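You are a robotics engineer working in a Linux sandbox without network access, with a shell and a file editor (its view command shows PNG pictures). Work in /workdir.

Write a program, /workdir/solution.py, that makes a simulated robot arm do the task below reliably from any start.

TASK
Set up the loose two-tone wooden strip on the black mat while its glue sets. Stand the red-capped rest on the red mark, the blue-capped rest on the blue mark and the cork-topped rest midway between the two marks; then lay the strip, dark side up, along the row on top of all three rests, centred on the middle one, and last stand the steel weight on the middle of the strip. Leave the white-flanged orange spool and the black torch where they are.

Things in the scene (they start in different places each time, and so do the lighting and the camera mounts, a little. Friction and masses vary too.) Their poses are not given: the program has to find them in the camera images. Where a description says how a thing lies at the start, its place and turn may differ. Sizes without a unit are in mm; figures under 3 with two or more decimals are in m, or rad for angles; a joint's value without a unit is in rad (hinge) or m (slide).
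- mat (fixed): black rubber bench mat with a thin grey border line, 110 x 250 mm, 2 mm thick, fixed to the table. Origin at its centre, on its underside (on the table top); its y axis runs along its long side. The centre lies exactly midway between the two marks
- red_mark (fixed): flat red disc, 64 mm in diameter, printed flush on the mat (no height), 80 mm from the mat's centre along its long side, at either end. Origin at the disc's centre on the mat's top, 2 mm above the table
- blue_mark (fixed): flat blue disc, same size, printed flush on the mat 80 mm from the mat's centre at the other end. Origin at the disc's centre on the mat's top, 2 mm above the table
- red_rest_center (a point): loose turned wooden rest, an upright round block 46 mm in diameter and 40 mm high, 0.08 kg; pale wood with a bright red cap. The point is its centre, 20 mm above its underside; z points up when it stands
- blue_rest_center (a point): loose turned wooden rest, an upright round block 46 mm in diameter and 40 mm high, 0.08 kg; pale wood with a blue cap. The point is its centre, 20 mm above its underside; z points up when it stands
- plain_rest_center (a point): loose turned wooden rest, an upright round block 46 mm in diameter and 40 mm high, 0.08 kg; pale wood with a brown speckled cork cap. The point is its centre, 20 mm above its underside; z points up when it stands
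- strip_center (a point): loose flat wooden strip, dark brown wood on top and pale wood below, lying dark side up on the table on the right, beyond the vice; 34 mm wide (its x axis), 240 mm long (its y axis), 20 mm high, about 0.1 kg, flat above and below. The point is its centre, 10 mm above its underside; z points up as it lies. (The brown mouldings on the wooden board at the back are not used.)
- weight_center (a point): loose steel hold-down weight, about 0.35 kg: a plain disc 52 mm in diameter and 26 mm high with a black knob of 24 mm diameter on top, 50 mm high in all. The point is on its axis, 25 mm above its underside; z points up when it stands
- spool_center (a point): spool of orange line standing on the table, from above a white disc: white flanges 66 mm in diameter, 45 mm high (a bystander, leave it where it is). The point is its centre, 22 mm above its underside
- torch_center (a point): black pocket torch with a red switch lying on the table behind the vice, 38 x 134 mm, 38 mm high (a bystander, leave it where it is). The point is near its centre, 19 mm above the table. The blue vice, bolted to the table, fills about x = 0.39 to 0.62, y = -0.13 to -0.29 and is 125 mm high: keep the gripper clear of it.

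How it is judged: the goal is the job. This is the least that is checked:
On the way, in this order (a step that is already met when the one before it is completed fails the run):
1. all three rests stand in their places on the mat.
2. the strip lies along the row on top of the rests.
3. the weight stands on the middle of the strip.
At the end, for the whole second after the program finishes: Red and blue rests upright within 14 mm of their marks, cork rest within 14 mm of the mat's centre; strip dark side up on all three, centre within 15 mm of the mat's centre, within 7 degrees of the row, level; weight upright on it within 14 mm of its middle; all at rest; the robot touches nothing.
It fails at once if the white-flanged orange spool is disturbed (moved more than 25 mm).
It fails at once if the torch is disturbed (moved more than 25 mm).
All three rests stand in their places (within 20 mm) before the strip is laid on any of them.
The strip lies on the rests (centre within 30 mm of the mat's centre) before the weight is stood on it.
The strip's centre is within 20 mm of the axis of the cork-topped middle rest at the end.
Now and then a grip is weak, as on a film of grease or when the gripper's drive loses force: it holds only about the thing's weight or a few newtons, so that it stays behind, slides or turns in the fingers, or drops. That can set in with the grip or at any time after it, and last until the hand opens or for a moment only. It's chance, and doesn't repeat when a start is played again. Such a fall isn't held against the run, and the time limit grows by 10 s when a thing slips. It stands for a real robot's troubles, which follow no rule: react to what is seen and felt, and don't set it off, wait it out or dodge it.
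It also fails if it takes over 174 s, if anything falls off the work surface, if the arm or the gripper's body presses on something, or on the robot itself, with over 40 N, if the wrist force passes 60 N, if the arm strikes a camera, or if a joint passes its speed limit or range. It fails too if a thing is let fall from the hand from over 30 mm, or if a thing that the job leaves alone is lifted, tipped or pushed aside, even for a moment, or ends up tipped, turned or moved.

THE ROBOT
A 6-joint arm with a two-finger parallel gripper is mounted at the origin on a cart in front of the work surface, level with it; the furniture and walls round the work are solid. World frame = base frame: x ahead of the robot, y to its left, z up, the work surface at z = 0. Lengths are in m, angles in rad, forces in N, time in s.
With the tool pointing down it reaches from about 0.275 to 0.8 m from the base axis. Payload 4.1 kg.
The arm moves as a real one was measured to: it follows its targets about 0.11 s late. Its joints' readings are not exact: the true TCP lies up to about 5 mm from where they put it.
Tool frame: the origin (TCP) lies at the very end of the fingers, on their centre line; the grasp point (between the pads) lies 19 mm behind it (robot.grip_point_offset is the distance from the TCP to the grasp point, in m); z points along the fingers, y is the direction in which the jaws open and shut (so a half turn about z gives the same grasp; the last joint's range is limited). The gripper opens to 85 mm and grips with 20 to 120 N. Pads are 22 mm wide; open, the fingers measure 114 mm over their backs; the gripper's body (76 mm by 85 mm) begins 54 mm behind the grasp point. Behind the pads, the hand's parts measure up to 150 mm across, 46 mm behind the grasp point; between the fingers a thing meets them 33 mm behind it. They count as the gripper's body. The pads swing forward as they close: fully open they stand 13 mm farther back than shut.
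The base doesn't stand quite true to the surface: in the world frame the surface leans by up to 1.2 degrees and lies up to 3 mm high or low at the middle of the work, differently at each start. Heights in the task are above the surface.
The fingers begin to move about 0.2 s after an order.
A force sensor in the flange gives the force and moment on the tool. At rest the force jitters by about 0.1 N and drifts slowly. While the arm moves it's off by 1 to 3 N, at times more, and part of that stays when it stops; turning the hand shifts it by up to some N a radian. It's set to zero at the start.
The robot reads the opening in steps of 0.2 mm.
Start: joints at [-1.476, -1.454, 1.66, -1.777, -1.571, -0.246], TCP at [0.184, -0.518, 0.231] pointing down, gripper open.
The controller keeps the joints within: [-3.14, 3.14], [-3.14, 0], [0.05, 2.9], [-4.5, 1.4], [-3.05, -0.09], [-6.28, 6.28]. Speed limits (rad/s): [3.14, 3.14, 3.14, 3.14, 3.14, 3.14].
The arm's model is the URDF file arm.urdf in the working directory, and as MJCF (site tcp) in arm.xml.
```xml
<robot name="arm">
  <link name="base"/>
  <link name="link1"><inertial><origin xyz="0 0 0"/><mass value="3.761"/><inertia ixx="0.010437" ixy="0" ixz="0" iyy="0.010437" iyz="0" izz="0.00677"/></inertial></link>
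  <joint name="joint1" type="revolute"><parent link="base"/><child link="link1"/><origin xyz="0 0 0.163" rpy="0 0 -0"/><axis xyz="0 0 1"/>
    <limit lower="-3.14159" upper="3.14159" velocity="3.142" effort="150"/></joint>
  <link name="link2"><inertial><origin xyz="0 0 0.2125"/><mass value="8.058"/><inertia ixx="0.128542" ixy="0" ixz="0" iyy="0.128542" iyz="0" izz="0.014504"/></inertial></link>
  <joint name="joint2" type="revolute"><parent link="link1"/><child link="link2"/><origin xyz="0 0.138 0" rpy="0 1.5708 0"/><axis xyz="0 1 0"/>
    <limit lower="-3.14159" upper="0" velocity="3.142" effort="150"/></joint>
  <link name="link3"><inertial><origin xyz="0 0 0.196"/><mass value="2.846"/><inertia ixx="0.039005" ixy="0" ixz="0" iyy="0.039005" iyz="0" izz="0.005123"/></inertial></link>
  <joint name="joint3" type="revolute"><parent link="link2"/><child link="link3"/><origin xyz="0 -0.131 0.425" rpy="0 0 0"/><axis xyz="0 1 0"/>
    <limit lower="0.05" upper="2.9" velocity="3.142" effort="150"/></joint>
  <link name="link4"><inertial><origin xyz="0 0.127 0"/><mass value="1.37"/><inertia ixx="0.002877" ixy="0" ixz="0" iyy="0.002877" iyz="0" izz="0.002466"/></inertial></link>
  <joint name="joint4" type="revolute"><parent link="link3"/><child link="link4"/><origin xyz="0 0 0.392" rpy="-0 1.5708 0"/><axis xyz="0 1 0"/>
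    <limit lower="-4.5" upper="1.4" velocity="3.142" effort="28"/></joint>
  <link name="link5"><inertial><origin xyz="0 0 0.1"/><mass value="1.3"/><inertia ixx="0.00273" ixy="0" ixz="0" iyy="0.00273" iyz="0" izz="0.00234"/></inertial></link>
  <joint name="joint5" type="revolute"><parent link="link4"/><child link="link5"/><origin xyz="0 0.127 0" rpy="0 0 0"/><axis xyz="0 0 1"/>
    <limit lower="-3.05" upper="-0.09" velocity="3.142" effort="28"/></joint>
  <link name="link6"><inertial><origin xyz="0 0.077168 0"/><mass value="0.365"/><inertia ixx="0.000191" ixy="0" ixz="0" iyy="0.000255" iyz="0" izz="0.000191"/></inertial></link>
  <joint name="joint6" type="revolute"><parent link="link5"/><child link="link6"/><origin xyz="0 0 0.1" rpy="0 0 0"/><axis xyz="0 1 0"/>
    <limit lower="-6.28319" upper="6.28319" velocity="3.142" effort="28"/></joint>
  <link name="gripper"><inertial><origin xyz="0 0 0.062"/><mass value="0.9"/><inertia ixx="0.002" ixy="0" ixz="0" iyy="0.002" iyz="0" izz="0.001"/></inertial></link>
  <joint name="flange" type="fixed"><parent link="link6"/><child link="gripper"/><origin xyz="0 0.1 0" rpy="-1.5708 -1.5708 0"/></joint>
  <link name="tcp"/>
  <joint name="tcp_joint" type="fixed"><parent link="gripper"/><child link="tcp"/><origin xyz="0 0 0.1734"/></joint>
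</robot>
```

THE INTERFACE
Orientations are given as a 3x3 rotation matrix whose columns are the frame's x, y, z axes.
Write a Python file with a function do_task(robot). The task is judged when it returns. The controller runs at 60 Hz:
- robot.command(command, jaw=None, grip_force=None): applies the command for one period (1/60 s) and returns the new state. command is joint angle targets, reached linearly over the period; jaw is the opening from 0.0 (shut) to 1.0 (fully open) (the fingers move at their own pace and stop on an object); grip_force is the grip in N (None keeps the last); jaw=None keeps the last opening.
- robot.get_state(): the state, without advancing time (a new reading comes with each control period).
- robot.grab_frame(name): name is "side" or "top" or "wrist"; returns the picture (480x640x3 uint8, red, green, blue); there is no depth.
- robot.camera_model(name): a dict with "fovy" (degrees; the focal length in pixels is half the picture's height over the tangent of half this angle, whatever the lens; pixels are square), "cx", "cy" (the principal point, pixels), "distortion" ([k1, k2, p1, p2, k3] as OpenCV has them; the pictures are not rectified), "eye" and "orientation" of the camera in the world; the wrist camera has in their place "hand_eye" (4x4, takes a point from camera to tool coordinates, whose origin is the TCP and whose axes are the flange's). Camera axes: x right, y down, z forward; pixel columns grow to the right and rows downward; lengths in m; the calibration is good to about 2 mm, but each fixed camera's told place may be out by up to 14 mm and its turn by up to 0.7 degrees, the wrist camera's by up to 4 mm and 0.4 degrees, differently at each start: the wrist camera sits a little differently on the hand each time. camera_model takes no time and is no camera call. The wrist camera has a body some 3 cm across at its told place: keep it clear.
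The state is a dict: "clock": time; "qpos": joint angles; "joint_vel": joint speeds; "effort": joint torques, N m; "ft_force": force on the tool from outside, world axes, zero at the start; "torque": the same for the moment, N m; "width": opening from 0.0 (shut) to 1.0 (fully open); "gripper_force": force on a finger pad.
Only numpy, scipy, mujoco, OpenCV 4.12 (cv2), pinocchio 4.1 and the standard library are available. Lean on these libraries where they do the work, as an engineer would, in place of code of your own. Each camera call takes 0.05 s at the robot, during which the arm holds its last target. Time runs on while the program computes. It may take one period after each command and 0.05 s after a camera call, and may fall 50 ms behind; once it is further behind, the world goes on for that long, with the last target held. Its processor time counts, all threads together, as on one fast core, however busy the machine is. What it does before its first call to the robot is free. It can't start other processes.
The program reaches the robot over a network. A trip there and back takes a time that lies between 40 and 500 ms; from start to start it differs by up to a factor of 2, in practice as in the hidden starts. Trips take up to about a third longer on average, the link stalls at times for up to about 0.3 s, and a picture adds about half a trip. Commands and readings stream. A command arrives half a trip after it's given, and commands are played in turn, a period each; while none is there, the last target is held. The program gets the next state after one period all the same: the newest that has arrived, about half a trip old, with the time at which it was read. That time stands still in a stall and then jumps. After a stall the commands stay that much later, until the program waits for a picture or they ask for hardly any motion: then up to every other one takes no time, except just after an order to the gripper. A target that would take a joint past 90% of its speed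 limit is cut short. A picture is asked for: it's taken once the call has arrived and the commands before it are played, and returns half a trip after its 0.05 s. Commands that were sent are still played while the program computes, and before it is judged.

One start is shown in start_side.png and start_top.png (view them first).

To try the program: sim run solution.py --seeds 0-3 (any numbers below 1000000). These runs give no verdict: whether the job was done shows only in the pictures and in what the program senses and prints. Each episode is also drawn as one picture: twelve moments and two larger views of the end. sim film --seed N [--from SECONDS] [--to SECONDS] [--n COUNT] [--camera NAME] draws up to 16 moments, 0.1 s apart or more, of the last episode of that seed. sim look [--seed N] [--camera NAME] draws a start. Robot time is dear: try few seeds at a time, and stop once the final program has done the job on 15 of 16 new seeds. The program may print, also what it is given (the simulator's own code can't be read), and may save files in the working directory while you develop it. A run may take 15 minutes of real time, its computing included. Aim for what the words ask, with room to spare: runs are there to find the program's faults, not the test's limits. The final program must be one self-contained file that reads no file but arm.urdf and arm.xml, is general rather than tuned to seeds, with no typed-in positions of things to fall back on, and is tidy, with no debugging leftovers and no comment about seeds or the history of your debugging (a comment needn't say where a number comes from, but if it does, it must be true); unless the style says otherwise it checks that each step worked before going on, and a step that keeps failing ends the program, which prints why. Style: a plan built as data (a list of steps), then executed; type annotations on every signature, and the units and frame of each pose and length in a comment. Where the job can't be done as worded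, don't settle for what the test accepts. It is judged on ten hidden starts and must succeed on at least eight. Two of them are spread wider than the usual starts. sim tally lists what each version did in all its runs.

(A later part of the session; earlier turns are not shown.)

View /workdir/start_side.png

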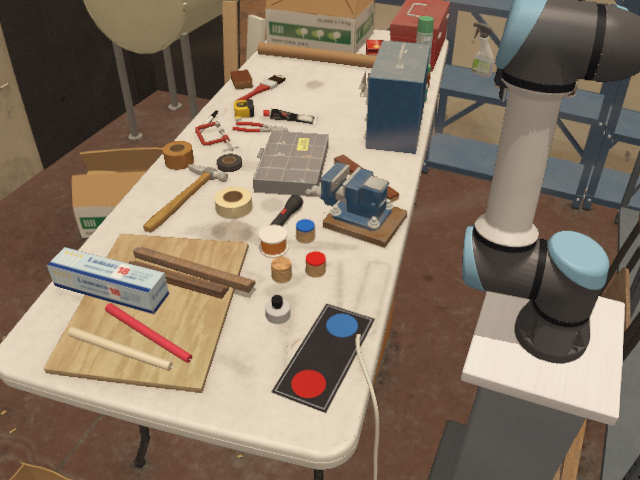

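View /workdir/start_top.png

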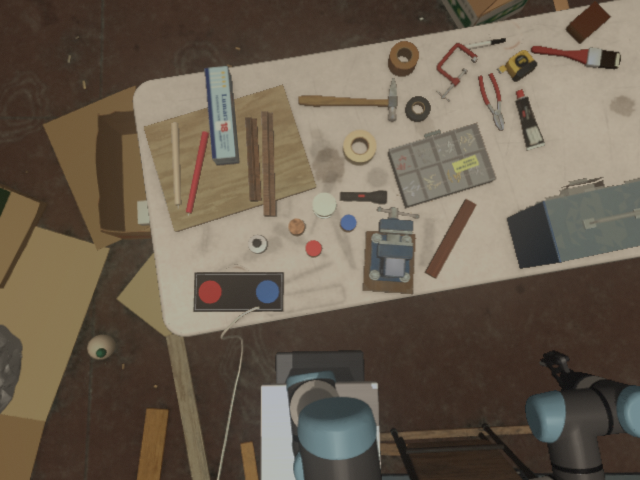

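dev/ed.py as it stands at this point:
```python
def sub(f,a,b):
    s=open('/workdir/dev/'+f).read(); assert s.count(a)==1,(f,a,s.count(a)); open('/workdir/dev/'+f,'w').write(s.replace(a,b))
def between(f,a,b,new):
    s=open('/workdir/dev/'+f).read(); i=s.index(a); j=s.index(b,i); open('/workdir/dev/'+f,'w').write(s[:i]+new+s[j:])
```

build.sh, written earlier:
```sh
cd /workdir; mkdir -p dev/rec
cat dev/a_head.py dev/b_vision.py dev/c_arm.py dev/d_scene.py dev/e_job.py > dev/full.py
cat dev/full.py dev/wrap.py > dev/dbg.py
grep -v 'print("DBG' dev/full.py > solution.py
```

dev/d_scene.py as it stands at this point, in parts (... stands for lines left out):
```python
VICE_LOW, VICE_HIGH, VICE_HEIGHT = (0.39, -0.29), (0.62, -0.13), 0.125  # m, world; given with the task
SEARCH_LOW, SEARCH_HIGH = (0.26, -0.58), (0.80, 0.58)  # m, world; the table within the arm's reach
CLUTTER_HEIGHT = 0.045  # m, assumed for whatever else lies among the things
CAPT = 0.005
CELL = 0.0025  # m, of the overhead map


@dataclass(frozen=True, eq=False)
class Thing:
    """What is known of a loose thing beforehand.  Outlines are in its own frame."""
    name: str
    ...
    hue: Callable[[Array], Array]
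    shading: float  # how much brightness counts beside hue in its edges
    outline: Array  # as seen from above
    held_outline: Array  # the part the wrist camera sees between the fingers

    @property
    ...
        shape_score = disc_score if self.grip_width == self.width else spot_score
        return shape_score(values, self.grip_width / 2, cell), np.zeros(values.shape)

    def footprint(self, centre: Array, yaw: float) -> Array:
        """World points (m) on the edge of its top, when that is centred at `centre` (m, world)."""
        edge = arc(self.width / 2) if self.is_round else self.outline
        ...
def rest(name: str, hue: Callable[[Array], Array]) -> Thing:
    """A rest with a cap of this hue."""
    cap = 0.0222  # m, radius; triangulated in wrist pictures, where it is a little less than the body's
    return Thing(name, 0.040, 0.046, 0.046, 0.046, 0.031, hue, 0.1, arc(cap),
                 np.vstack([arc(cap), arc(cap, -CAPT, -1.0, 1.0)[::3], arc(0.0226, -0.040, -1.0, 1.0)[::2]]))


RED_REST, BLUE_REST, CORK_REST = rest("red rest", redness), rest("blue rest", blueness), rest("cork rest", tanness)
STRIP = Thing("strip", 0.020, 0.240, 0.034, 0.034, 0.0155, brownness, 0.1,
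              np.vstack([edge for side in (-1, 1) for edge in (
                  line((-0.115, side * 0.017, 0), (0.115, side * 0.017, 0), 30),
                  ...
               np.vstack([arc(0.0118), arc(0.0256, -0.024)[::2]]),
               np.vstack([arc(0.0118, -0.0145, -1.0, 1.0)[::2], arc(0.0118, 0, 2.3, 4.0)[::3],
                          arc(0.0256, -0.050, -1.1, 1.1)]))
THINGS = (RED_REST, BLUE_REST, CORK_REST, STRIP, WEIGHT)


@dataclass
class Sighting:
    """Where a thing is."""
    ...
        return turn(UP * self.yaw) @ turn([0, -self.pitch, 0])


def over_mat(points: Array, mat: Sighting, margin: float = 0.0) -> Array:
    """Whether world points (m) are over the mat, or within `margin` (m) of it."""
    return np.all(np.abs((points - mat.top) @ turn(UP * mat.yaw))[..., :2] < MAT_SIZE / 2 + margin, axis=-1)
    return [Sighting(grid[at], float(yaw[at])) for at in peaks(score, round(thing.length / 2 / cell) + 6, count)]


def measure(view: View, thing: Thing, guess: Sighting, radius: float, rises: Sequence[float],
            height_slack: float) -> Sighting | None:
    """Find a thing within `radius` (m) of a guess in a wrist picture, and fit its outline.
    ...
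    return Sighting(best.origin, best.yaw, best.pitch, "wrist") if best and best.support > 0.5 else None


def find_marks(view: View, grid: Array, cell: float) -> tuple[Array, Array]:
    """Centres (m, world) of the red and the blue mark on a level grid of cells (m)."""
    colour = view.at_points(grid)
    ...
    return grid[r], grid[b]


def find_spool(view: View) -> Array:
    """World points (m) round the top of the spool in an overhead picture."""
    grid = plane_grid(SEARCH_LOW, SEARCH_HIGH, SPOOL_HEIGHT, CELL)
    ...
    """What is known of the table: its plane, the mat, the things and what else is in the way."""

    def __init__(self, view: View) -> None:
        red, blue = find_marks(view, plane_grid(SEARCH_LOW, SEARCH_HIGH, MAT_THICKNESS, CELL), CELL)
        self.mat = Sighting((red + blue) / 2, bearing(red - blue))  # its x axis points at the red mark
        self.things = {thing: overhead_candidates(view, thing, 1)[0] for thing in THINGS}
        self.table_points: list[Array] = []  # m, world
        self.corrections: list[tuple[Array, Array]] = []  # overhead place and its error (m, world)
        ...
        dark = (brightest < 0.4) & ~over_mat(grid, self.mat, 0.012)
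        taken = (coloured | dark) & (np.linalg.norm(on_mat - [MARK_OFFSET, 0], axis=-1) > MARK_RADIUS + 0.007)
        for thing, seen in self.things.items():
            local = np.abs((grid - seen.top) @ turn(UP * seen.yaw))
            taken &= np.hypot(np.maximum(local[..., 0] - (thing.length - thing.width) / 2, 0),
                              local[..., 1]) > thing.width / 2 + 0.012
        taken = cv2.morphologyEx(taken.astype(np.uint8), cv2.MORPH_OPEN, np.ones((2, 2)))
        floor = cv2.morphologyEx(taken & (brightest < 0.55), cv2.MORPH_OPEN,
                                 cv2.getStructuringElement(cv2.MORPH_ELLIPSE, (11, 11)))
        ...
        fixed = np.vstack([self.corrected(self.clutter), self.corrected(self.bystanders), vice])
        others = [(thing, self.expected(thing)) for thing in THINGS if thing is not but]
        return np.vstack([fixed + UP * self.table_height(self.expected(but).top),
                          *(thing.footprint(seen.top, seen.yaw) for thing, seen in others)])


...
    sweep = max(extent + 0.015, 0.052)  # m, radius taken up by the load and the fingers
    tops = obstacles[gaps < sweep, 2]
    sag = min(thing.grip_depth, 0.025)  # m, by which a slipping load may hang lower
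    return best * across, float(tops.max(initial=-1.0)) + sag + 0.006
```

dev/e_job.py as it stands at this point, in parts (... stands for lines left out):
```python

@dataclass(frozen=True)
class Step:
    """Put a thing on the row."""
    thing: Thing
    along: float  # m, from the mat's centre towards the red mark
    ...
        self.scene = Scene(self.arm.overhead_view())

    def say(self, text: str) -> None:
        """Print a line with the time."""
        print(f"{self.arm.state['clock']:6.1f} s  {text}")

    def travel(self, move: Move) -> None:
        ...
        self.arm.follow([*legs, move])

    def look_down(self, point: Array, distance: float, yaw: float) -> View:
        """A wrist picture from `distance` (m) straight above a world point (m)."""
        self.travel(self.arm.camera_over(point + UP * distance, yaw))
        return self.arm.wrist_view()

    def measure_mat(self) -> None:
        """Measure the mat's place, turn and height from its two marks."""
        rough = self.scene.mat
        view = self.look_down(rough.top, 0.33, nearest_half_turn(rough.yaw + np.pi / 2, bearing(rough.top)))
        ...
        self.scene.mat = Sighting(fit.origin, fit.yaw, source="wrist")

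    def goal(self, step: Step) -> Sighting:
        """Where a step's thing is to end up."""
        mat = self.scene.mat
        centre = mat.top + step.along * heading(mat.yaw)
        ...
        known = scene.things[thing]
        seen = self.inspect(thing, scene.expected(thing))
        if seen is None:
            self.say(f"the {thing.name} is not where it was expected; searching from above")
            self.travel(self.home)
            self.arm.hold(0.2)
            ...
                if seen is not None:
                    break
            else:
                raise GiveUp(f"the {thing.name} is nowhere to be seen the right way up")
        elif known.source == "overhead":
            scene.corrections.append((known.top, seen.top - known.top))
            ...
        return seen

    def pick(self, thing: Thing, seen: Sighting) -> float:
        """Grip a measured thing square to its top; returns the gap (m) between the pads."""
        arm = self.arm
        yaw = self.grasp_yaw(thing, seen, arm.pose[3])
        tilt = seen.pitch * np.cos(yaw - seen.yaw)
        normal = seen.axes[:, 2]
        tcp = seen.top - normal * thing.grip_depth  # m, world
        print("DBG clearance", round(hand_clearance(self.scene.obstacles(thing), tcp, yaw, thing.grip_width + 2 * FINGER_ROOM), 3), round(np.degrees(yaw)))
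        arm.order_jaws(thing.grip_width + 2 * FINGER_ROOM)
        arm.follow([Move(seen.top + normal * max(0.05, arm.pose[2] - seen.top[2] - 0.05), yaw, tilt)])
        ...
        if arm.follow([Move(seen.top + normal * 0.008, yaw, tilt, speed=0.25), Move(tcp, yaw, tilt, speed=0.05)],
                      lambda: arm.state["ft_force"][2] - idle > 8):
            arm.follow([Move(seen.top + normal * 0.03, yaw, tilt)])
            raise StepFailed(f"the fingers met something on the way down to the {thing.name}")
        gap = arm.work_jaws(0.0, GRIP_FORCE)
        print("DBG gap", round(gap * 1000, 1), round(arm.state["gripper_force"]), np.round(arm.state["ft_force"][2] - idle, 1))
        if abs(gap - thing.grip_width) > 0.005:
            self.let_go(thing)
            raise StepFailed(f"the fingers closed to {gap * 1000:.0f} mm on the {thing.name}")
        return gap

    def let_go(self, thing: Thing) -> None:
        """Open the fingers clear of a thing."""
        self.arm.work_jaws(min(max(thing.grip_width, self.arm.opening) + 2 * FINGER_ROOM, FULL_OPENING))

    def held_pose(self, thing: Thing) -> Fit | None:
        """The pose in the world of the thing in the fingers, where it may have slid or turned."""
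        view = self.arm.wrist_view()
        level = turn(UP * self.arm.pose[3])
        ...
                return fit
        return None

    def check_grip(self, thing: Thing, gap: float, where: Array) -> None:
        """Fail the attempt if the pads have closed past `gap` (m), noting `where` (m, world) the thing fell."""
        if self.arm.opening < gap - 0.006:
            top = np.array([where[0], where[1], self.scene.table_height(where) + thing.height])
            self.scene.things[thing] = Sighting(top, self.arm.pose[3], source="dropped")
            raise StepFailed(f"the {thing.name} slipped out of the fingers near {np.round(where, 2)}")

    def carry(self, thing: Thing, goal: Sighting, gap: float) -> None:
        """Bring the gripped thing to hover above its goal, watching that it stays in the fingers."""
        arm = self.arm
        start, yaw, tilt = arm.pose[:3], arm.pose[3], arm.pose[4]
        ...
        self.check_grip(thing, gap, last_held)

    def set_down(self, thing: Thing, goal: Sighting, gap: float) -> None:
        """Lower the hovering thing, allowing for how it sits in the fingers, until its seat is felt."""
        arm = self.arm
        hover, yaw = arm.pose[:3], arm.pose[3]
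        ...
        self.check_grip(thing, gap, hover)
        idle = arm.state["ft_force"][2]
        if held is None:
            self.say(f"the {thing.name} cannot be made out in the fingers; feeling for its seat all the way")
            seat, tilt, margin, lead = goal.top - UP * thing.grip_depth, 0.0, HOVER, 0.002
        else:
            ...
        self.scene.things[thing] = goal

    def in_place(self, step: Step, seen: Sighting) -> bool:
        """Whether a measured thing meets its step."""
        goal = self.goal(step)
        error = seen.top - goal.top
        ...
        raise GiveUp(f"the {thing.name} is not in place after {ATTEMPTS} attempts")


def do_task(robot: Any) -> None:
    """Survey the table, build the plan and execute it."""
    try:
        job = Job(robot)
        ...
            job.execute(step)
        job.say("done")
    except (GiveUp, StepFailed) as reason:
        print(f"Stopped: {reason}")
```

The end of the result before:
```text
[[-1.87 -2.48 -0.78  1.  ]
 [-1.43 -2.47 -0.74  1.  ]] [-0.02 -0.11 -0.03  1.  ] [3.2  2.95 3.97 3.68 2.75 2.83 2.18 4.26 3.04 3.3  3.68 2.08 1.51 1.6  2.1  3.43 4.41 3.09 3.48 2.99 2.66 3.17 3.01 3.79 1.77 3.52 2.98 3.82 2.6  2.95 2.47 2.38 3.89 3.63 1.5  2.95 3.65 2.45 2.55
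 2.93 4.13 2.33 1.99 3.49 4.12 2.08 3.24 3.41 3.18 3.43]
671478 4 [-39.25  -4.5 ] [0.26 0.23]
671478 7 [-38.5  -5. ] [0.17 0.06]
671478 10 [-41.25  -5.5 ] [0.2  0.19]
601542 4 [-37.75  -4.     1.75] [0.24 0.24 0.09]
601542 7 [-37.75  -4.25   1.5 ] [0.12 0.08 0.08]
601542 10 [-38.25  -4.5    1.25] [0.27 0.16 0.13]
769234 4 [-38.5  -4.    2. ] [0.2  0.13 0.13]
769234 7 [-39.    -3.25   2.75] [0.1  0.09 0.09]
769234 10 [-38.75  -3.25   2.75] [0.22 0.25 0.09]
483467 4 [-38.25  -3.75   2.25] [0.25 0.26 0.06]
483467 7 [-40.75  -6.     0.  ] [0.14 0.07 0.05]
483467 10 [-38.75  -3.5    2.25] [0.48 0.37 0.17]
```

```bash
cd /workdir/dev; python - <<'E'
from ed import *
sub('d_scene.py','CAPT = 0.005\n','')
sub('d_scene.py','arc(cap, -CAPT, -1.0, 1.0)[::3], arc(0.0226,','arc(cap, -0.006, -1.0, 1.0)[::3], arc(0.0224,')
sub('d_scene.py','0.046, 0.031, hue','0.046, 0.027, hue')
sub('d_scene.py','0.0155, brownness, 0.1','0.014, brownness, 0.25')
sub('d_scene.py','held_outline: Array  # the part the wrist camera sees between the fingers','slant_outline: Array  # as seen at a slant from its +x side, as when it is in the fingers')
between('d_scene.py','    def footprint','def rest(','''    def footprint(self, place: Sighting) -> Array:
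        """World points (m) on the edge of its top."""
        edge = arc(self.width / 2) if self.is_round else self.outline
        return place.top + edge[:, :3] @ place.axes.T

    def level_gap(self, place: Sighting, points: Array) -> Array:
        """Level distance (m) of world points (m) from its footprint; negative inside."""
        local = np.abs((points - place.top) @ turn(UP * place.yaw))
        beyond = np.maximum(local[..., 0] - (self.length - self.width) / 2, 0)
        return np.hypot(beyond, local[..., 1]) - self.width / 2


''')
sub('d_scene.py','thing.footprint(seen.top, seen.yaw)','thing.footprint(seen)')
between('d_scene.py','            local = np.abs((grid - seen.top)','        taken = cv2.morph','''            taken &= thing.level_gap(seen, grid) > 0.014
''')
s=open('d_scene.py').read()
i=s.index('@dataclass\nclass Sighting'); j=s.index('def over_mat'); blk=s[i:j]; s=s[:i]+s[j:]
s=s.replace('@dataclass(frozen=True, eq=False)\nclass Thing',blk+'@dataclass(frozen=True, eq=False)\nclass Thing')
s=s.replace('THINGS = (RED_REST, BLUE_REST, CORK_REST, STRIP, WEIGHT)','RESTS = (RED_REST, BLUE_REST, CORK_REST)\nTHINGS = (*RESTS, STRIP, WEIGHT)')
open('d_scene.py','w').write(s)
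between('d_scene.py','def measure(','def find_marks','''def measure(view: View, thing: Thing, guess: Sighting, radius: float, heights: Sequence[float]) -> Sighting | None:
    """Find a thing within `radius` (m) of a guess in a picture from above, its top near one of `heights` (m, world)."""
    cell = 0.0015 if thing.is_round else 0.004
    half = radius + thing.length / 2 + 0.015
    height_slack = 0.0 if thing is WEIGHT else 0.01  # m; the knob is too small to tell its distance
    may_lean = thing is STRIP and guess.source != "overhead"
    slack = [0.005, 0.005, height_slack, 0, 0.1 * may_lean, 0.05 * (thing is STRIP)]
    reaches = (8, 4, 2.5) if thing.is_round else (14, 8, 4, 2.5)
    fits = []
    for height in heights:
        grid = plane_grid(guess.top - half, guess.top + half, height, cell)
        score, yaw = thing.score(view.at_points(grid), cell)
        score[np.linalg.norm((grid - guess.top)[..., :2], axis=-1) > radius] = -1
        at = peaks(score, 1, 1)[0]
        if score[at] > 0.06:
            fits.append(fit_outline(view, thing.outline, grid[at], turn(UP * yaw[at]), slack, thing.shading, reaches))
            print("DBG measure", thing.name, np.round(fits[-1].origin * 1000, 1), np.round((fits[-1].origin - guess.top) * 1000, 1), round(float(score[at]), 2), round(fits[-1].support, 2), round(np.degrees(fits[-1].pitch), 1))
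            if fits[-1].support > 0.85:
                break
    best = max(fits, key=lambda fit: fit.support, default=None)
    return Sighting(best.origin, best.yaw, best.pitch, "wrist") if best and best.support > 0.5 else None


def measure_on_mat(view: View, thing: Thing, guess: Sighting) -> Sighting | None:
    """Find a rest standing near a guess on the mat in a picture from a slant, even if it is partly covered."""
    axes = turn(UP * bearing(view.eye - guess.top))
    tops = plane_grid(guess.top - 0.03, guess.top + 0.03, guess.top[2], 0.001).reshape(-1, 3)
    rough = scan_outline(view, thing.slant_outline, tops, axes, 0.5)
    fit = fit_outline(view, thing.slant_outline, rough, axes, [0.002, 0.002, 0.002, 0, 0, 0], 0.5, (3, 2.5))
    cap_hue = np.percentile(thing.hue(view.at_points(fit.origin + arc(0.020)[None, :, :3])), 85)
    print("DBG slant", thing.name, np.round((fit.origin - guess.top) * 1000, 1), round(fit.support, 2), round(float(cap_hue), 2))
    return Sighting(fit.origin, source="wrist") if fit.support > 0.5 and cap_hue > 0.1 else None


def edge_height(views: Sequence[View], edge: Array, place: Sighting) -> float | None:
    """How far (m) above `place` a long edge of the strip really is, from two views across it."""
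    offsets, slopes = [], []
    for view in views:
        fit = fit_outline(view, edge, place.top, place.axes, [0, 0.005, 0, 0, 0, 0.01], STRIP.shading)
        if fit.support < 0.5:
            return None
        offsets.append((fit.origin - place.top) @ place.axes[:, 1])
        _, aside, above = (view.eye - fit.origin) @ place.axes
        slopes.append((aside - edge[0, 1]) / above)
    return float((offsets[1] - offsets[0]) / (slopes[0] - slopes[1]))


''')
between('d_scene.py','    sag = min','    return best','''    margin = thing.grip_depth + 0.004 + 0.1 * extent  # m; a slipping load hangs lower and askew
''')
sub('d_scene.py','float(tops.max(initial=-1.0)) + sag + 0.006','float(tops.max(initial=-np.inf)) + margin')
E
cat > e_job.py <<'E'

# ---------------------------------------------------------------- the job

GRIP_FORCE = 45.0  # N, while carrying
SEATING_FORCE = 20.0  # N, while setting down, so that the load yields in the fingers if pressed
FINGER_ROOM = 0.009  # m, between each pad and a thing before it is gripped
HOVER = 0.029  # m, of a load's underside above its seat; more than it can slide in the fingers
PLACE_TOLERANCE = 0.007  # m
ROW_TOLERANCE = np.radians(3)  # rad
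ATTEMPTS = 5  # for each step


@dataclass(frozen=True)
class Step:
    """Put a thing on the row."""
    thing: Thing
    along: float  # m, from the mat's centre towards the red mark
    level: float  # m, of its underside above the mat's top


def make_plan(scene: Scene) -> list[Step]:
    """The steps in order.  The row is filled from the end farther from the loose rests."""
    rests = [Step(RED_REST, MARK_OFFSET, 0.0), Step(CORK_REST, 0.0, 0.0), Step(BLUE_REST, -MARK_OFFSET, 0.0)]
    supply = np.mean([scene.expected(thing).top for thing in RESTS], axis=0)  # m, world
    if heading(scene.mat.yaw) @ (supply - scene.mat.top) > 0:
        rests.reverse()
    return [*rests, Step(STRIP, 0.0, CORK_REST.height), Step(WEIGHT, 0.0, CORK_REST.height + STRIP.height)]


class Job:
    """Surveys the table and carries out a plan, checking each step."""

    def __init__(self, robot: Any) -> None:
        self.arm = Arm(robot)
        self.home = Move(self.arm.pose[:3], self.arm.pose[3])  # out of the overhead camera's way
        self.calibrated = self.arm.calibrate_mount()
        self.scene = Scene(self.arm.overhead_view())
        self.first_places: dict[Thing, Sighting] = {}

    def say(self, text: str) -> None:
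        """Print a line with the time."""
        print(f"{self.arm.state['clock']:6.1f} s  {text}")

    # ---- looking

    def travel(self, move: Move) -> None:
        """Take the empty hand to a pose, passing above everything on the way."""
        here, yaw, tilt = self.arm.pose[:3], self.arm.pose[3], self.arm.pose[4]
        near_vice = min(here[1], move.to[1]) < VICE_HIGH[1] + 0.03
        safe = self.scene.table_height(here) + VICE_HEIGHT + (0.04 if near_vice else 0.005)  # m, world z
        legs = [Move(here + UP * (safe - here[2]), yaw, tilt)] if here[2] < safe - 0.005 else []
        if move.to[2] < safe - 0.005:
            legs.append(Move(move.to + UP * (safe - move.to[2]), move.yaw, move.tilt))
        self.arm.follow([*legs, move])

    def look_down(self, point: Array, distance: float, yaw: float) -> View:
        """A wrist picture from `distance` (m) straight above a world point (m)."""
        self.travel(self.arm.camera_over(point + UP * distance, yaw))
        return self.arm.wrist_view()

    def measure_mat(self) -> None:
        """Measure the mat's place, turn and height from its two marks."""
        rough = self.scene.mat
        outline = np.vstack([arc(MARK_RADIUS) + [side * MARK_OFFSET, 0, 0, 0, 0, 0] for side in (-1, 1)])
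        grid = plane_grid(rough.top - 0.17, rough.top + 0.17, rough.top[2], CELL)
        yaw = nearest_half_turn(rough.yaw + np.pi / 2, bearing(rough.top))
        for distance in (0.33, 0.40):
            self.travel(self.arm.camera_over(rough.top + UP * distance, yaw))
            self.calibrated = self.calibrated or self.arm.calibrate_mount()
            view = self.arm.wrist_view()
            found = find_mat(view, grid, CELL)
            if found is None:
                continue
            fit = fit_outline(view, outline, found.top, found.axes, [0.005, 0.005, 0.01, 0, 0, 0.05], 0.1, (12, 6, 2.5))
            print("DBG mat", np.round(fit.origin * 1000, 1), np.round((fit.origin - rough.top) * 1000, 1), round(fit.support, 2), round(np.degrees(fit.yaw)))
            if fit.support > 0.5:
                self.scene.corrections.append((rough.top, fit.origin - rough.top))
                self.scene.table_points += [fit.origin - UP * MAT_THICKNESS] * 3  # counts more than a rest
                self.scene.mat = Sighting(fit.origin, fit.yaw, source="wrist")
                return
        raise GiveUp("the wrist camera cannot measure the mat's marks")

    def grasp_yaw(self, thing: Thing, place: Sighting) -> float:
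        """The tool's yaw (rad, world) for taking or leaving a thing at a place."""
        return choose_yaw(self.scene.obstacles(thing), place.top - UP * thing.grip_depth,
                          thing.grip_width + 2 * FINGER_ROOM, None if thing.is_round else place.yaw, self.arm.pose[3])

    def possible_heights(self, thing: Thing, guess: Sighting) -> list[float]:
        """World heights (m) at which a thing's top may be, the likeliest first."""
        if guess.source == "overhead":
            return [guess.top[2]]
        perches = (0.0, 0.021, 0.042, 0.08, VICE_HEIGHT) if thing is STRIP else (0.0, 0.042, 0.062)  # m above the table
        return [guess.top[2], *(z for z in self.scene.table_height(guess.top) + thing.height + np.array(perches)
                                if abs(z - guess.top[2]) > 0.01)]

    def look_closely(self, thing: Thing, guess: Sighting) -> Sighting | None:
        """Measure a thing that is within a few centimetres of a guess."""
        yaw = self.grasp_yaw(thing, guess)
        if thing in RESTS and over_mat(guess.top, self.scene.mat) and guess.source != "overhead":
            # From straight above, a cap would merge with its mark or be hidden by the strip.
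            strip = self.scene.expected(STRIP)
            if STRIP.level_gap(strip, guess.top) < 0.03:
                yaw = nearest_half_turn(strip.yaw + np.pi / 2, bearing(guess.top))
            self.travel(Move(guess.top + UP * 0.095, yaw))
            return measure_on_mat(self.arm.wrist_view(), thing, guess)
        for _ in range(2):
            view = self.look_down(guess.top, 0.26 if thing.is_round else 0.33, yaw)
            seen = measure(view, thing, guess, 0.05, self.possible_heights(thing, guess))
            if seen is None or (np.linalg.norm(seen.top - guess.top) < 0.025
                                and abs(np.sin(seen.yaw - guess.yaw)) * (thing.length - thing.width) < 0.04):
                break
            guess, yaw = seen, self.grasp_yaw(thing, seen)
        return seen

    def look_widely(self, thing: Thing, guess: Sighting) -> Sighting | None:
        """Find a thing that has landed somewhere near a guess, then measure it."""
        view = self.look_down(guess.top, 0.38 if thing.is_round else 0.48, bearing(guess.top))
        seen = measure(view, thing, guess, 0.17, self.possible_heights(thing, guess))
        return None if seen is None else self.look_closely(thing, seen)

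    def look_everywhere(self, thing: Thing) -> Sighting | None:
        """Measure a thing at the first of the places the overhead camera suggests."""
        self.say(f"the {thing.name} is not where it was expected; searching from above")
        self.travel(self.home)
        for candidate in overhead_candidates(self.arm.overhead_view(), thing, 3):
            self.scene.things[thing] = candidate
            seen = self.look_closely(thing, replace(self.scene.expected(thing), source="dropped"))
            if seen is not None:
                return seen
        return None

    def locate(self, thing: Thing) -> Sighting:
        """Measure a thing with the wrist camera, widening the search until it is found."""
        scene = self.scene
        known, guess = scene.things[thing], scene.expected(thing)
        self.arm.order_jaws(max(self.arm.opening, 0.064) if guess.source == "placed" and thing in RESTS else 0.064)
        seen = self.look_closely(thing, guess)
        if seen is not None and known.source == "overhead":
            scene.corrections.append((known.top, seen.top - known.top))
            if thing in RESTS:
                scene.table_points.append(seen.top - UP * thing.height)
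        seen = seen or self.look_widely(thing, guess) or self.look_everywhere(thing)
        if seen is None:
            raise GiveUp(f"the {thing.name} is nowhere to be seen the right way up")
        scene.things[thing] = seen
        return seen

    def triangulate_strip(self, seen: Sighting) -> Sighting:
        """Refine the strip's height, which is critical as it is so low, with a second view from the side."""
        yaw, above = self.grasp_yaw(STRIP, seen), seen.top + UP * 0.33
        across = seen.axes[:, 1]
        side = np.sign(across[:2] @ (np.add(VICE_LOW, VICE_HIGH) / 2 - seen.top[:2]))  # towards the open middle
        views = [self.look_down(above + side * shift * across, 0.0, yaw) for shift in (0.0, 0.10)]
        far_edge = line((-0.09, -side * STRIP.width / 2, 0), (0.09, -side * STRIP.width / 2, 0), 50)
        rise = edge_height(views, far_edge, seen)
        print("DBG rise", rise)
        if rise is None or abs(rise) > 0.02:
            raise StepFailed("the strip's height cannot be measured")
        fit = fit_outline(views[0], STRIP.outline, seen.top + rise * seen.axes[:, 2], seen.axes,
                          [0.005, 0.005, 0, 0, 0, 0.02], STRIP.shading)
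        return replace(seen, top=fit.origin, yaw=fit.yaw)

    def held_pose(self, thing: Thing) -> Fit | None:
        """The pose in the world of the thing in the fingers, where it may have slid or turned."""
        view = self.arm.wrist_view()
        level = turn(UP * self.arm.pose[3])
        pivot = self.arm.pose[:3] + UP * thing.grip_depth / 2  # m, world; where the pads hold it
        shifts = np.array([level @ (0, aside, -slide) for aside in (-0.001, 0, 0.001)
                           for slide in np.arange(-0.005, thing.grip_depth, 0.0005)])
        slack = [0.002 * thing.is_round, 0.002, 0.003, 0, 0.05, 0.02 * (not thing.is_round)]
        fits = []
        for pitch in np.radians([0, 6, -6, 12, -12, 20, -20]):
            axes = level @ turn([0, pitch, 0])
            tops = pivot + axes[:, 2] * thing.grip_depth / 2 + shifts
            rough = scan_outline(view, thing.slant_outline, tops, axes, 0.5)
            fits.append(fit_outline(view, thing.slant_outline, rough, axes, slack, 0.5, (6, 4, 2.5)))
            print("DBG held", np.round((fits[-1].origin - self.arm.pose[:3] - UP * thing.grip_depth) @ level * 1000, 1), np.round(np.degrees(cv2.Rodrigues(level.T @ fits[-1].axes)[0].ravel()), 1), round(fits[-1].support, 2))
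            if fits[-1].support > 0.8:
                break
        best = max(fits, key=lambda fit: fit.support)
        return best if best.support > 0.65 else None

    # ---- handling

    def pick(self, thing: Thing, seen: Sighting) -> float:
        """Grip a measured thing square to its top; returns the gap (m) between the pads."""
        arm = self.arm
        yaw = self.grasp_yaw(thing, seen)
        tilt = seen.pitch * np.cos(yaw - seen.yaw)
        normal = seen.axes[:, 2]
        tcp = seen.top - normal * thing.grip_depth  # m, world
        print("DBG clearance", round(hand_clearance(self.scene.obstacles(thing), tcp, yaw, thing.grip_width + 2 * FINGER_ROOM), 3), round(np.degrees(yaw)))
        arm.order_jaws(thing.grip_width + 2 * FINGER_ROOM)
        arm.follow([Move(seen.top + normal * max(0.05, arm.pose[2] - seen.top[2] - 0.02), yaw, tilt)])
        idle = arm.state["ft_force"][2]
        if arm.follow([Move(seen.top + normal * 0.008, yaw, tilt, speed=0.25), Move(tcp, yaw, tilt, speed=0.04)],
                      lambda: arm.state["ft_force"][2] - idle > 8):
            arm.follow([Move(seen.top + normal * 0.03, yaw, tilt)])
            raise StepFailed(f"the fingers met something on the way down to the {thing.name}")
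        gap = arm.work_jaws(0.0, GRIP_FORCE)
        print("DBG gap", round(gap * 1000, 1), round(arm.state["gripper_force"]), np.round(arm.state["ft_force"][2] - idle, 1))
        if abs(gap - thing.grip_width) > 0.005:
            self.let_go(thing)
            raise StepFailed(f"the fingers closed to {gap * 1000:.0f} mm on the {thing.name}")
        return gap

    def let_go(self, thing: Thing) -> None:
        """Open the fingers clear of a thing."""
        self.arm.work_jaws(min(max(thing.grip_width, self.arm.opening) + 2 * FINGER_ROOM, FULL_OPENING))

    def check_grip(self, thing: Thing, gap: float, where: Array) -> None:
        """Fail the attempt if the pads have closed past `gap` (m), noting `where` (m, world) the thing fell."""
        if self.arm.opening < gap - 0.006:
            table = self.scene.table_height(where)
            self.scene.things[thing] = Sighting(np.array([where[0], where[1], table + thing.height]),
                                                tool_yaw_at(self.arm, where), source="dropped")
            raise StepFailed(f"the {thing.name} slipped out of the fingers near {np.round(where, 2)}")

    def carry(self, thing: Thing, goal: Sighting, gap: float) -> None:
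        """Bring the gripped thing to hover above its goal, watching that it stays in the fingers."""
        arm = self.arm
        start, yaw, tilt = arm.pose[:3], arm.pose[3], arm.pose[4]
        seat = goal.top - UP * thing.grip_depth  # m, world; the TCP when the thing is down
        goal_yaw = self.grasp_yaw(thing, goal)
        bow, underside = choose_route(self.scene, thing, start, seat)
        height = max(underside + thing.height - thing.grip_depth, start[2] + HOVER, seat[2] + HOVER)
        print("DBG route", np.round(bow, 3), round(height, 3), round(np.degrees(goal_yaw)))
        last_held = arm.state

        def lost() -> bool:
            nonlocal last_held
            if arm.opening > gap - 0.002:
                last_held = arm.state
            return arm.opening < gap - 0.006

        arm.follow([Move(np.array([*start[:2], height]), yaw, tilt, speed=0.3),
                    Move(np.array([*seat[:2], height]), goal_yaw, bow=bow),
                    Move(seat + UP * HOVER, goal_yaw, speed=0.25)], lost)
        self.check_grip(thing, gap, last_held)

    def set_down(self, thing: Thing, goal: Sighting, gap: float) -> None:
        """Lower the hovering thing, allowing for how it sits in the fingers, until its seat is felt."""
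        arm = self.arm
        hover, yaw = arm.pose[:3], arm.pose[3]
        held = self.held_pose(thing)
        self.check_grip(thing, gap, arm.state)
        seat = goal.top - UP * thing.grip_depth  # m, world; the TCP when the thing is down
        lowest = seat[2] - 0.005  # m, world
        if held is None:
            self.say(f"the {thing.name} cannot be made out in the fingers; feeling for its seat all the way")
            tilt, margin, lead = 0.0, thing.grip_depth, 0.002
        else:
            tilt = -held.pitch if abs(held.pitch) > np.radians(3) else 0.0
            in_tool = (held.origin - hover) @ tool_axes(yaw, 0.0)  # m, tool frame
            seat, margin, lead = goal.top - tool_axes(yaw, tilt) @ in_tool, 0.002, 0.0013
        idle = arm.state["ft_force"][2]
        arm.order_jaws(None, SEATING_FORCE)
        felt = arm.follow([Move(seat + UP * margin, yaw, tilt, speed=0.06)],
                          lambda: arm.state["ft_force"][2] - idle > 6)
        # The readings come late, so the target may only be `lead` below them; that bounds the force.
        for _ in range(round(12 / PERIOD)):
            if felt or arm.tcp[2] < lowest:
                break
            arm.go(arm.pose - [0, 0, np.clip(arm.pose[2] - arm.tcp[2] + lead, 0, 0.008 * PERIOD), 0, 0])
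            felt = arm.state["ft_force"][2] - idle > 4
        print("DBG felt", felt, round((arm.tcp[2] - seat[2]) * 1000, 1), round((arm.pose[2] - seat[2]) * 1000, 1))
        arm.follow([Move(np.array([*arm.pose[:2], arm.tcp[2]]), yaw, arm.pose[4])])
        self.check_grip(thing, gap, arm.state)
        self.let_go(thing)
        self.scene.things[thing] = replace(goal, source="placed")

    def transfer(self, thing: Thing, seen: Sighting, goal: Sighting) -> None:
        """Move a thing that has just been measured to a goal."""
        if thing is STRIP:
            seen = self.triangulate_strip(seen)
        self.first_places.setdefault(thing, seen)
        gap = self.pick(thing, seen)
        self.carry(thing, goal, gap)
        self.set_down(thing, goal, gap)

    # ---- executing the plan

    def goal(self, step: Step) -> Sighting:
        """Where a step's thing is to end up."""
        mat = self.scene.mat
        centre = mat.top + step.along * heading(mat.yaw)
        lean = self.scene.table_height(centre) - self.scene.table_height(mat.top)
        return Sighting(centre + UP * (lean + step.level + step.thing.height), mat.yaw)

    def in_place(self, step: Step, seen: Sighting) -> bool:
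        """Whether a measured thing meets its step."""
        goal = self.goal(step)
        error = seen.top - goal.top
        askew = 0.0 if step.thing.is_round else abs(nearest_half_turn(seen.yaw, goal.yaw) - goal.yaw)
        print("DBG err", np.round(error * 1000, 1), round(np.degrees(askew), 1))
        return bool(np.hypot(error[0], error[1]) < PLACE_TOLERANCE and abs(error[2]) < 0.01 and askew < ROW_TOLERANCE)

    def in_the_way(self, step: Step, later: Sequence[Step]) -> Thing | None:
        """The topmost thing of a later step that has come to lie over this step's thing or its goal."""
        points = np.vstack([step.thing.footprint(place) for place in (self.goal(step), self.scene.things[step.thing])]
                           + [self.scene.things[step.thing].top])
        for index, other in reversed(list(enumerate(later))):
            if other.thing in self.first_places and other.thing.level_gap(self.scene.things[other.thing], points).min() < -0.002:
                return self.in_the_way(other, later[index + 1:]) or other.thing
        return None

    def execute(self, plan: Sequence[Step]) -> None:
        """Work on the first step not yet seen to be done, until none is left."""
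        confirmed: set[Step] = set()
        attempts = dict.fromkeys(plan, 0)
        while pending := [step for step in plan if step not in confirmed]:
            step = pending[0]
            try:
                seen = self.locate(step.thing)
                if self.in_place(step, seen):
                    self.say(f"the {step.thing.name} is in place")
                    confirmed.add(step)
                    continue
                attempts[step] += 1
                if attempts[step] > ATTEMPTS:
                    raise GiveUp(f"the {step.thing.name} is not in place after {ATTEMPTS} attempts")
                blocker = self.in_the_way(step, plan[plan.index(step) + 1:])
                if blocker is None:
                    self.transfer(step.thing, seen, self.goal(step))
                else:
                    self.say(f"putting the {blocker.name} back to get at the {step.thing.name}")
                    self.transfer(blocker, self.locate(blocker), self.first_places[blocker])
            except StepFailed as failure:
                self.say(str(failure))
                if attempts[step] == 0 or not isinstance(failure, Dropped):
                    attempts[step] += attempts[step] == 0
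                    continue
                landed = self.locate(failure.thing)
                if over_mat(failure.thing.footprint(landed), self.scene.mat, 0.03).any() or over_mat(failure.where, self.scene.mat, 0.03):
                    confirmed.clear()  # it may have knocked what was already in place


def do_task(robot: Any) -> None:
    """Survey the table, build the plan and execute it."""
    try:
        job = Job(robot)
        job.measure_mat()
        job.execute(make_plan(job.scene))
        job.say("done")
    except (GiveUp, StepFailed) as reason:
        print(f"Stopped: {reason}")
E
python - <<'E'
from ed import *
between('e_job.py','    def check_grip','    def carry','''    def check_grip(self, thing: Thing, gap: float, last_held: State) -> None:
        """Fail the attempt if the pads have closed past `gap` (m), noting where the thing was last held."""
        if self.arm.opening < gap - 0.006:
            where, axes = self.arm.forward(last_held["qpos"])
            top = np.array([where[0], where[1], self.scene.table_height(where) + thing.height])
            self.scene.things[thing] = Sighting(top, bearing(axes[:, 0]), source="dropped")
            raise StepFailed(f"the {thing.name} slipped out of the fingers near {np.round(where, 2)}")

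''')
sub('e_job.py','self.arm.order_jaws(max(self.arm.opening, 0.064) if guess.source == "placed" and thing in RESTS else 0.064)','''if guess.source != "placed":
            self.arm.order_jaws(0.064)  # m; wide enough not to hide anything''')
between('e_job.py','    def in_the_way','def do_task','''    def in_the_way(self, step: Step, later: Sequence[Step]) -> Thing | None:
        """The topmost thing of a later step that has come to lie over this step's thing or its goal."""
        places = self.scene.things
        points = np.vstack([places[step.thing].top, step.thing.footprint(places[step.thing]),
                            step.thing.footprint(self.goal(step))])
        for index, other in enumerate(later):
            moved = other.thing in self.first_places
            if moved and other.thing.level_gap(places[other.thing], points).min() < -0.002:
                return self.in_the_way(other, later[index + 1:]) or other.thing
        return None

    def fell_on_row(self) -> bool:
        """Find whatever was dropped, and tell whether it fell or landed near what is already in place."""
        near = False
        for thing, released in list(self.scene.things.items()):
            if released.source == "dropped":
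                edges = np.vstack([thing.footprint(released), thing.footprint(self.locate(thing))])
                near |= bool(over_mat(edges, self.scene.mat, 0.01).any())
        return near

    def attempt(self, step: Step, later: Sequence[Step]) -> None:
        """Move a step's thing to its goal, or else first put back what is in the way."""
        blocker = self.in_the_way(step, later)
        if blocker is None:
            self.transfer(step.thing, self.scene.things[step.thing], self.goal(step))
        else:
            self.say(f"putting the {blocker.name} back to get at the {step.thing.name}")
            self.transfer(blocker, self.locate(blocker), self.first_places[blocker])

    def execute(self, plan: Sequence[Step]) -> None:
        """Work on each step until it is seen to be done; after a fall on the row, check them all again."""
        attempts = dict.fromkeys(plan, 0)
        index = 0
        while index < len(plan):
            step = plan[index]
            if self.in_place(step, self.locate(step.thing)):
                self.say(f"the {step.thing.name} is in place")
                index += 1
                continue
            if attempts[step] == ATTEMPTS:
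                raise GiveUp(f"the {step.thing.name} is not in place after {ATTEMPTS} attempts")
            attempts[step] += 1
            try:
                self.attempt(step, plan[index + 1:])
            except StepFailed as failure:
                self.say(str(failure))
                if self.fell_on_row():
                    index = 0


''')
between('d_scene.py','def find_marks','def find_spool','''def find_mat(view: View, grid: Array, cell: float) -> Sighting | None:
    """The mat, from its two marks on a level grid of cells (m, world); its x axis points at the red one."""
    colour = view.at_points(grid)
    red, blue = (disc_score(hue(colour), MARK_RADIUS, cell) for hue in (redness, blueness))
    pairs = [(red[r] + blue[b], r, b) for r in peaks(red, 12, 3) for b in peaks(blue, 12, 3)
             if abs(np.linalg.norm(grid[r] - grid[b]) - 2 * MARK_OFFSET) < 0.015]
    if not pairs:
        return None
    _, r, b = max(pairs)
    return Sighting((grid[r] + grid[b]) / 2, bearing(grid[r] - grid[b]))


''')
between('d_scene.py','        red, blue = find_marks','        self.things =','''        mat = find_mat(view, plane_grid(SEARCH_LOW, SEARCH_HIGH, MAT_THICKNESS, CELL), CELL)
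        if mat is None:
            raise GiveUp("the overhead camera does not show the mat's marks")
        self.mat = mat
''')
sub('t5.py','th.footprint','th.footprint') if 0 else None
E
cd ..; sh dev/build.sh; sim run dev/dbg.py --seeds 3 > o.txt;  sim run dev/dbg.py --seeds 22 >> o.txt; sim run dev/dbg.py --seeds 44-45 >> o.txt; grep -v -e 'DBG route' o.txt
```

```text
seed 3: ran (60.73 s, 1.28 s of it while the program computed)
  peaks (forces smoothed over 0.04 s; joint_speed as a share of its limit): {'wrist_N': 27.05, 'joint_speed': 0.63}
  printed:
    DBG mount [ 0.3  0.3 -1.6] 0.98
    DBG mat [466.3 188.1   2.3] [ 0.1 10.6  0.3] 1.0 -75
    DBG measure blue rest [607.1 -32.   38.8] [-0.5 -2.6 -1.4] 0.52 1.0 0.0
    DBG err [ 161.8 -297.3   -3.8] 0.0
    DBG clearance 0.025 -63
    DBG gap 44.3 45 4.8
    DBG held [ 0.3 -0.2  1.3] [ 0.   0.1 -0. ] 0.8
    DBG held [ 3.2 -0.1  2.9] [0.  4.2 0. ] 0.77
    DBG held [ 0.2 -0.2  1.3] [-0.   0.1  0. ] 0.8
    DBG held [ 3.2 -0.1  2.9] [-0.   4.2 -0. ] 0.78
    DBG held [ 0.2 -0.2  1.3] [ 0.   0.1 -0. ] 0.81
    DBG felt True -2.2 -3.4
    DBG slant blue rest [-0.1  0.1 -2. ] 0.74 0.47
    DBG err [-0.1  0.1 -2. ] 0.0
      14.6 s  the blue rest is in place
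    DBG measure cork rest [464.2  -4.7  35.6] [-0.5  1.4 -3.8] 0.36 1.0 0.0
    DBG err [  -2.1 -192.8   -6.7] 0.0
    DBG clearance 0.026 -67
    DBG gap 44.3 45 9.0
    DBG held [ 0.4 -0.2  1.4] [ 0.   0.1 -0. ] 0.76
    DBG held [3.5 0.  3.2] [ 0.   4.3 -0. ] 0.73
    DBG held [ 0.4 -0.2  1.4] [-0.   0.1 -0. ] 0.76
    DBG held [ 5.9 -0.2 -5.9] [-0.  13.4 -0. ] 0.31
    DBG held [ 0.4 -0.2  1.4] [-0.   0.1 -0. ] 0.77
    DBG held [  6.1   0.5 -20.3] [ 0.  21.8  0. ] 0.61
    DBG held [ -6.6  -1.1 -29. ] [ -0. -22.  -0.] 0.24
    DBG felt True -1.4 -2.7
    DBG slant cork rest [-0.2  0.2 -1.4] 0.72 0.36
    DBG err [-0.2  0.2 -1.4] 0.0
      24.9 s  the cork rest is in place
    DBG measure red rest [576.8 160.4  40.2] [ 1.9  0.3 -1.6] 0.49 1.0 0.0
    DBG err [89.5 49.5 -1.1] 0.0
    DBG clearance 0.028 -26
    DBG gap 44.2 45 6.0
    DBG held [ 0.4 -0.2  0.7] [-0.  -0.6 -0. ] 0.81
    DBG felt True 1.9 0.6
    DBG slant red rest [ 0.5 -0.4  0.3] 0.74 0.54
    DBG err [ 0.5 -0.4  0.3] 0.0
      34.4 s  the red rest is in place
    DBG measure strip [ 504.2 -404.7   13.5] [-0.6  0.9  3.1] 0.39 0.84 0.0
    DBG err [  37.9 -592.8  -48.8] 66.1
    DBG rise 0.0018996704076779916
    DBG clearance 0.035 -9
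    DBG gap 32.7 46 3.5
    DBG held [-0.  -0.2  0.7] [ 0.  -1.4 -0.1] 0.98
    DBG felt True -1.4 -2.5
    DBG measure strip [466.3 188.8  60.1] [-0.1  0.7 -2.2] 0.26 0.91 0.5
    DBG err [-0.1  0.7 -2.2] 0.1
      49.5 s  the strip is in place
    DBG measure weight [565.4  37.3  48.7] [ 0.4 -1.9  0. ] 0.51 0.79 0.0
    DBG err [  99.1 -150.7  -63.6] 0.0
    DBG clearance 0.039 -74
    DBG gap 22.0 44 3.3
    DBG held [0.1 0.3 0.1] [-0.   1.2  0. ] 0.98
    DBG felt True -2.8 -4.0
    DBG measure weight [466.2 187.7 112.3] [-0.2 -0.4  0. ] 0.46 0.85 0.0
    DBG measure weight [463.1 187.   50. ] [ -3.3  -1.1 -62.3] 0.43 0.25 0.0
    DBG measure weight [465.2 187.5  92. ] [ -1.2  -0.5 -20.3] 0.45 0.39 0.0
    DBG err [-0.2 -0.4  0. ] 0.0
      59.3 s  the weight is in place
      59.3 s  done
    TAG 671478
seed 3 drawn, picture: /workdir/pics/film_13_3.png
1 run
seed 22: ran (64.19 s, 0.78 s of it while the program computed)
  peaks (forces smoothed over 0.04 s; joint_speed as a share of its limit): {'wrist_N': 20.64, 'joint_speed': 0.64}
  printed:
    DBG mount [-1.5  0.8  1.2] 1.0
    DBG mat [570.4 177.5   2.9] [4.1 2.5 0.9] 0.96 108
    DBG measure red rest [526.7  17.1  38.9] [ 0.1 -0.4 -1.9] 0.48 1.0 0.0
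    DBG err [ -19.5 -236.6   -4.6] 0.0
    DBG clearance 0.026 20
    DBG gap 44.2 47 3.7
    DBG held [-0.7 -0.   0.5] [-0.   0.2  0. ] 1.0
    DBG felt True -2.8 -4.0
    DBG slant red rest [ 0.1  0.3 -2.5] 0.83 0.61
    DBG err [ 0.1  0.3 -2.5] 0.0
      14.2 s  the red rest is in place
    DBG measure cork rest [495.2 -73.8  39.6] [1.  1.5 1.6] 0.38 1.0 0.0
    DBG err [ -75.2 -251.4   -3.2] 0.0
    DBG clearance 0.013 88
    DBG gap 44.2 45 6.8
    DBG held [-1.   0.   0.8] [ 0.   0.1 -0. ] 0.95
    DBG felt False -4.2 -5.4
    DBG slant cork rest [-0.4  0.7 -1.2] 0.82 0.45
    DBG err [-0.4  0.7 -1.2] 0.0
      26.7 s  the cork rest is in place
    DBG measure blue rest [420.   14.4  39.4] [-2.1  1.6 -0.3] 0.57 1.0 0.0
    DBG err [-174.4  -86.8   -3.1] 0.0
    DBG clearance 0.042 98
    DBG gap 44.2 45 6.9
    DBG held [-1.1 -0.   0.4] [0. 0. 0.] 0.98
    DBG felt True -1.4 -2.6
    DBG slant blue rest [-0.1  0.7 -1.3] 0.7 0.57
    DBG err [-0.1  0.7 -1.3] 0.0
      37.2 s  the blue rest is in place
    DBG measure strip [ 528.6 -414.9   22.5] [-0.7 -3.3  5.1] 0.43 1.0 0.0
    DBG err [ -41.8 -592.5  -40.4] 78.1
    DBG rise -0.0005886324887950716
    DBG clearance 0.046 6
    DBG gap 32.7 48 2.5
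    DBG held [-0.  -0.   0.4] [ 0.  -0.2  0.1] 0.97
    DBG felt True -2.6 -3.9
    DBG measure strip [570.  177.   60.2] [-0.3 -0.5 -2.7] 0.28 0.96 0.3
    DBG err [-0.3 -0.5 -2.7] 0.1
      53.0 s  the strip is in place
    DBG measure weight [453.6 102.9  50.1] [-2.5 -0.4  0. ] 0.79 0.82 0.0
    DBG err [-116.8  -74.6  -62.8] 0.0
    DBG clearance 0.075 -71
    DBG gap 22.0 44 3.5
    DBG held [-0.6 -0.2 -1.8] [-0.   0.8  0. ] 0.99
    DBG felt True -2.9 -4.1
    DBG measure weight [570.2 176.8 112.9] [-0.2 -0.7  0. ] 0.78 0.99 0.0
    DBG err [-0.2 -0.7  0. ] 0.0
      62.9 s  the weight is in place
      62.9 s  done
    TAG 905320
seed 22 drawn, picture: /workdir/pics/film_14_22.png
1 run
seed 44: ran (63.18 s, 0.48 s of it while the program computed)
  peaks (forces smoothed over 0.04 s; joint_speed as a share of its limit): {'wrist_N': 24.35, 'joint_speed': 0.64}
  printed:
    DBG mount [-0.4 -2.3 -2.8] 0.96
    DBG mat [462.2 299.7  -2.5] [-10.3  -1.5  -4.5] 1.0 -63
    DBG measure blue rest [561.   27.4  37.4] [-1.3 -1.1  1.8] 0.62 1.0 0.0
    DBG err [ 135.4 -343.4    0.4] 0.0
    DBG clearance 0.026 -15
    DBG gap 44.3 45 6.0
    DBG held [0.7 0.1 1.8] [-0.  -0.5 -0. ] 0.97
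    DBG felt True -2.5 -3.7
    DBG slant blue rest [-0.6 -0.3 -1.3] 0.75 0.62
    DBG err [-0.6 -0.3 -1.3] 0.0
      15.0 s  the blue rest is in place
    DBG measure cork rest [486.8  -7.4  37.8] [0.8 0.2 0.4] 0.4 1.0 0.0
    DBG err [ 2.450e+01 -3.071e+02  3.000e-01] 0.0
    DBG clearance 0.043 -49
    DBG gap 44.3 45 6.4
    DBG held [ 0.8 -0.   1. ] [-0.  -0.8 -0. ] 0.98
    DBG felt True -1.4 -2.6
    DBG slant cork rest [-0.4 -0.2  0.2] 0.72 0.46
    DBG err [-0.4 -0.2  0.2] 0.0
      25.6 s  the cork rest is in place
    DBG measure red rest [639.1 -18.   40.2] [ 0.5 -2.9  2.5] 0.6 1.0 0.0
    DBG err [ 140.2 -246.6    1.8] 0.0
    DBG clearance 0.017 -98
    DBG gap 44.2 46 5.7
    DBG held [ 0.5 -0.1  1.1] [-0.  -0.3 -0. ] 0.99
    DBG felt True -0.7 -1.8
    DBG slant red rest [-0.3  0.3  0.6] 0.74 0.63
    DBG err [-0.3  0.3  0.6] 0.0
      36.2 s  the red rest is in place
    DBG measure strip [ 505.  -400.3   25.7] [-4.  -1.9  5.5] 0.46 1.0 0.0
    DBG err [  42.8 -700.1  -31.8] 56.2
    DBG rise 5.864853897271571e-07
    DBG clearance 0.031 -6
    DBG gap 32.7 47 2.8
    DBG held [-0.   0.  -0.2] [ 0.  -1.1  0. ] 1.0
    DBG felt True -2.4 -3.6
    DBG measure strip [461.  300.2  55.2] [-1.3  0.5 -2.3] 0.28 0.97 -1.3
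    DBG err [-1.3  0.5 -2.3] 0.1
      52.2 s  the strip is in place
    DBG measure weight [532.2 168.3  47.1] [3.1 0.9 0. ] 0.67 0.88 0.0
    DBG err [  70.  -131.4  -60.4] 0.0
    DBG clearance 0.015 -60
    DBG gap 22.0 44 3.3
    DBG held [ 0.9 -0.  -1.3] [-0.   0.3 -0. ] 1.0
    DBG felt True -2.6 -3.7
    DBG measure weight [461.4 299.7 107.5] [-0.8 -0.   0. ] 0.76 0.96 0.0
    DBG err [-0.8 -0.   0. ] 0.0
      61.8 s  the weight is in place
      61.8 s  done
    TAG 093519
seed 45: ran (65.33 s, 0.66 s of it while the program computed)
  peaks (forces smoothed over 0.04 s; joint_speed as a share of its limit): {'wrist_N': 29.22, 'joint_speed': 0.62}
  printed:
    DBG mount [-2.2  0.   1.1] 0.96
    DBG mat [407.3 294.4   7.8] [-11.4   8.2   5.8] 1.0 112
    DBG measure red rest [607.3 -40.2  42.8] [-1.3  1.6 -2.8] 0.61 1.0 0.0
    DBG err [ 230.3 -408.7   -5.6] 0.0
    DBG clearance 0.027 92
    DBG gap 44.2 46 2.2
    DBG held [-0.4 -0.   0.7] [-0.   0.2 -0. ] 0.99
    DBG felt True -1.6 -2.9
    DBG slant red rest [ 0.1  0.2 -0.8] 0.8 0.63
    DBG err [ 0.1  0.2 -0.8] 0.0
      16.3 s  the red rest is in place
    DBG measure cork rest [492.5  38.4  42.9] [-0.   1.3 -0.9] 0.43 1.0 0.0
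    DBG err [  85.2 -256.    -4.9] 0.0
    DBG clearance 0.027 40
    DBG gap 44.2 45 5.4
    DBG held [-0.4 -0.   0.6] [-0.   0.2  0. ] 0.98
    DBG felt False -4.4 -5.6
    DBG slant cork rest [ 0.2 -0.  -0.3] 0.82 0.51
    DBG err [ 0.2 -0.  -0.3] 0.0
      28.0 s  the cork rest is in place
    DBG measure blue rest [563.6 170.2  42.6] [-1.6  0.2 -2.2] 0.63 1.0 0.0
    DBG err [125.9 -50.2  -4.6] 0.0
    DBG clearance 0.028 113
    DBG gap 44.2 46 3.5
    DBG held [-0.8 -0.   0.6] [-0.  -0.2  0. ] 0.97
    DBG felt True -1.5 -2.7
    DBG slant blue rest [-0.2  0.7 -0.9] 0.83 0.64
    DBG err [-0.2  0.7 -0.9] 0.0
      38.4 s  the blue rest is in place
    DBG measure strip [ 537.  -392.5   23.5] [-5.3  2.5  2.3] 0.44 1.0 0.0
    DBG err [ 129.7 -686.9  -44.3] 44.8
    DBG rise 0.0010998984490671474
    DBG clearance 0.018 -23
    DBG gap 32.6 48 2.8
    DBG held [-0.   0.1 -1.3] [0. 0. 0.] 0.93
    DBG felt True -2.4 -3.6
    DBG measure strip [406.6 293.4  65.7] [-0.8 -1.  -2.1] 0.31 0.97 0.4
    DBG err [-0.8 -1.  -2.1] 0.0
      54.2 s  the strip is in place
    DBG measure weight [407.2 129.1  54.9] [-0.1 -1.   0. ] 0.68 0.9 0.0
    DBG err [-1.000e-01 -1.654e+02 -6.290e+01] 0.0
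    DBG clearance 0.027 -78
    DBG gap 22.0 44 5.2
    DBG held [-0.5 -0.1 -2.7] [0.  1.1 0. ] 0.98
    DBG felt True -2.9 -4.0
    DBG measure weight [406.8 293.6 117.8] [-0.6 -0.8  0. ] 0.71 0.94 0.0
    DBG err [-0.6 -0.8  0. ] 0.0
      64.0 s  the weight is in place
      64.0 s  done
    TAG 038780
seed 44 drawn, picture: /workdir/pics/film_16_44.png
seed 45 drawn, picture: /workdir/pics/film_16_45.png
2 run
```

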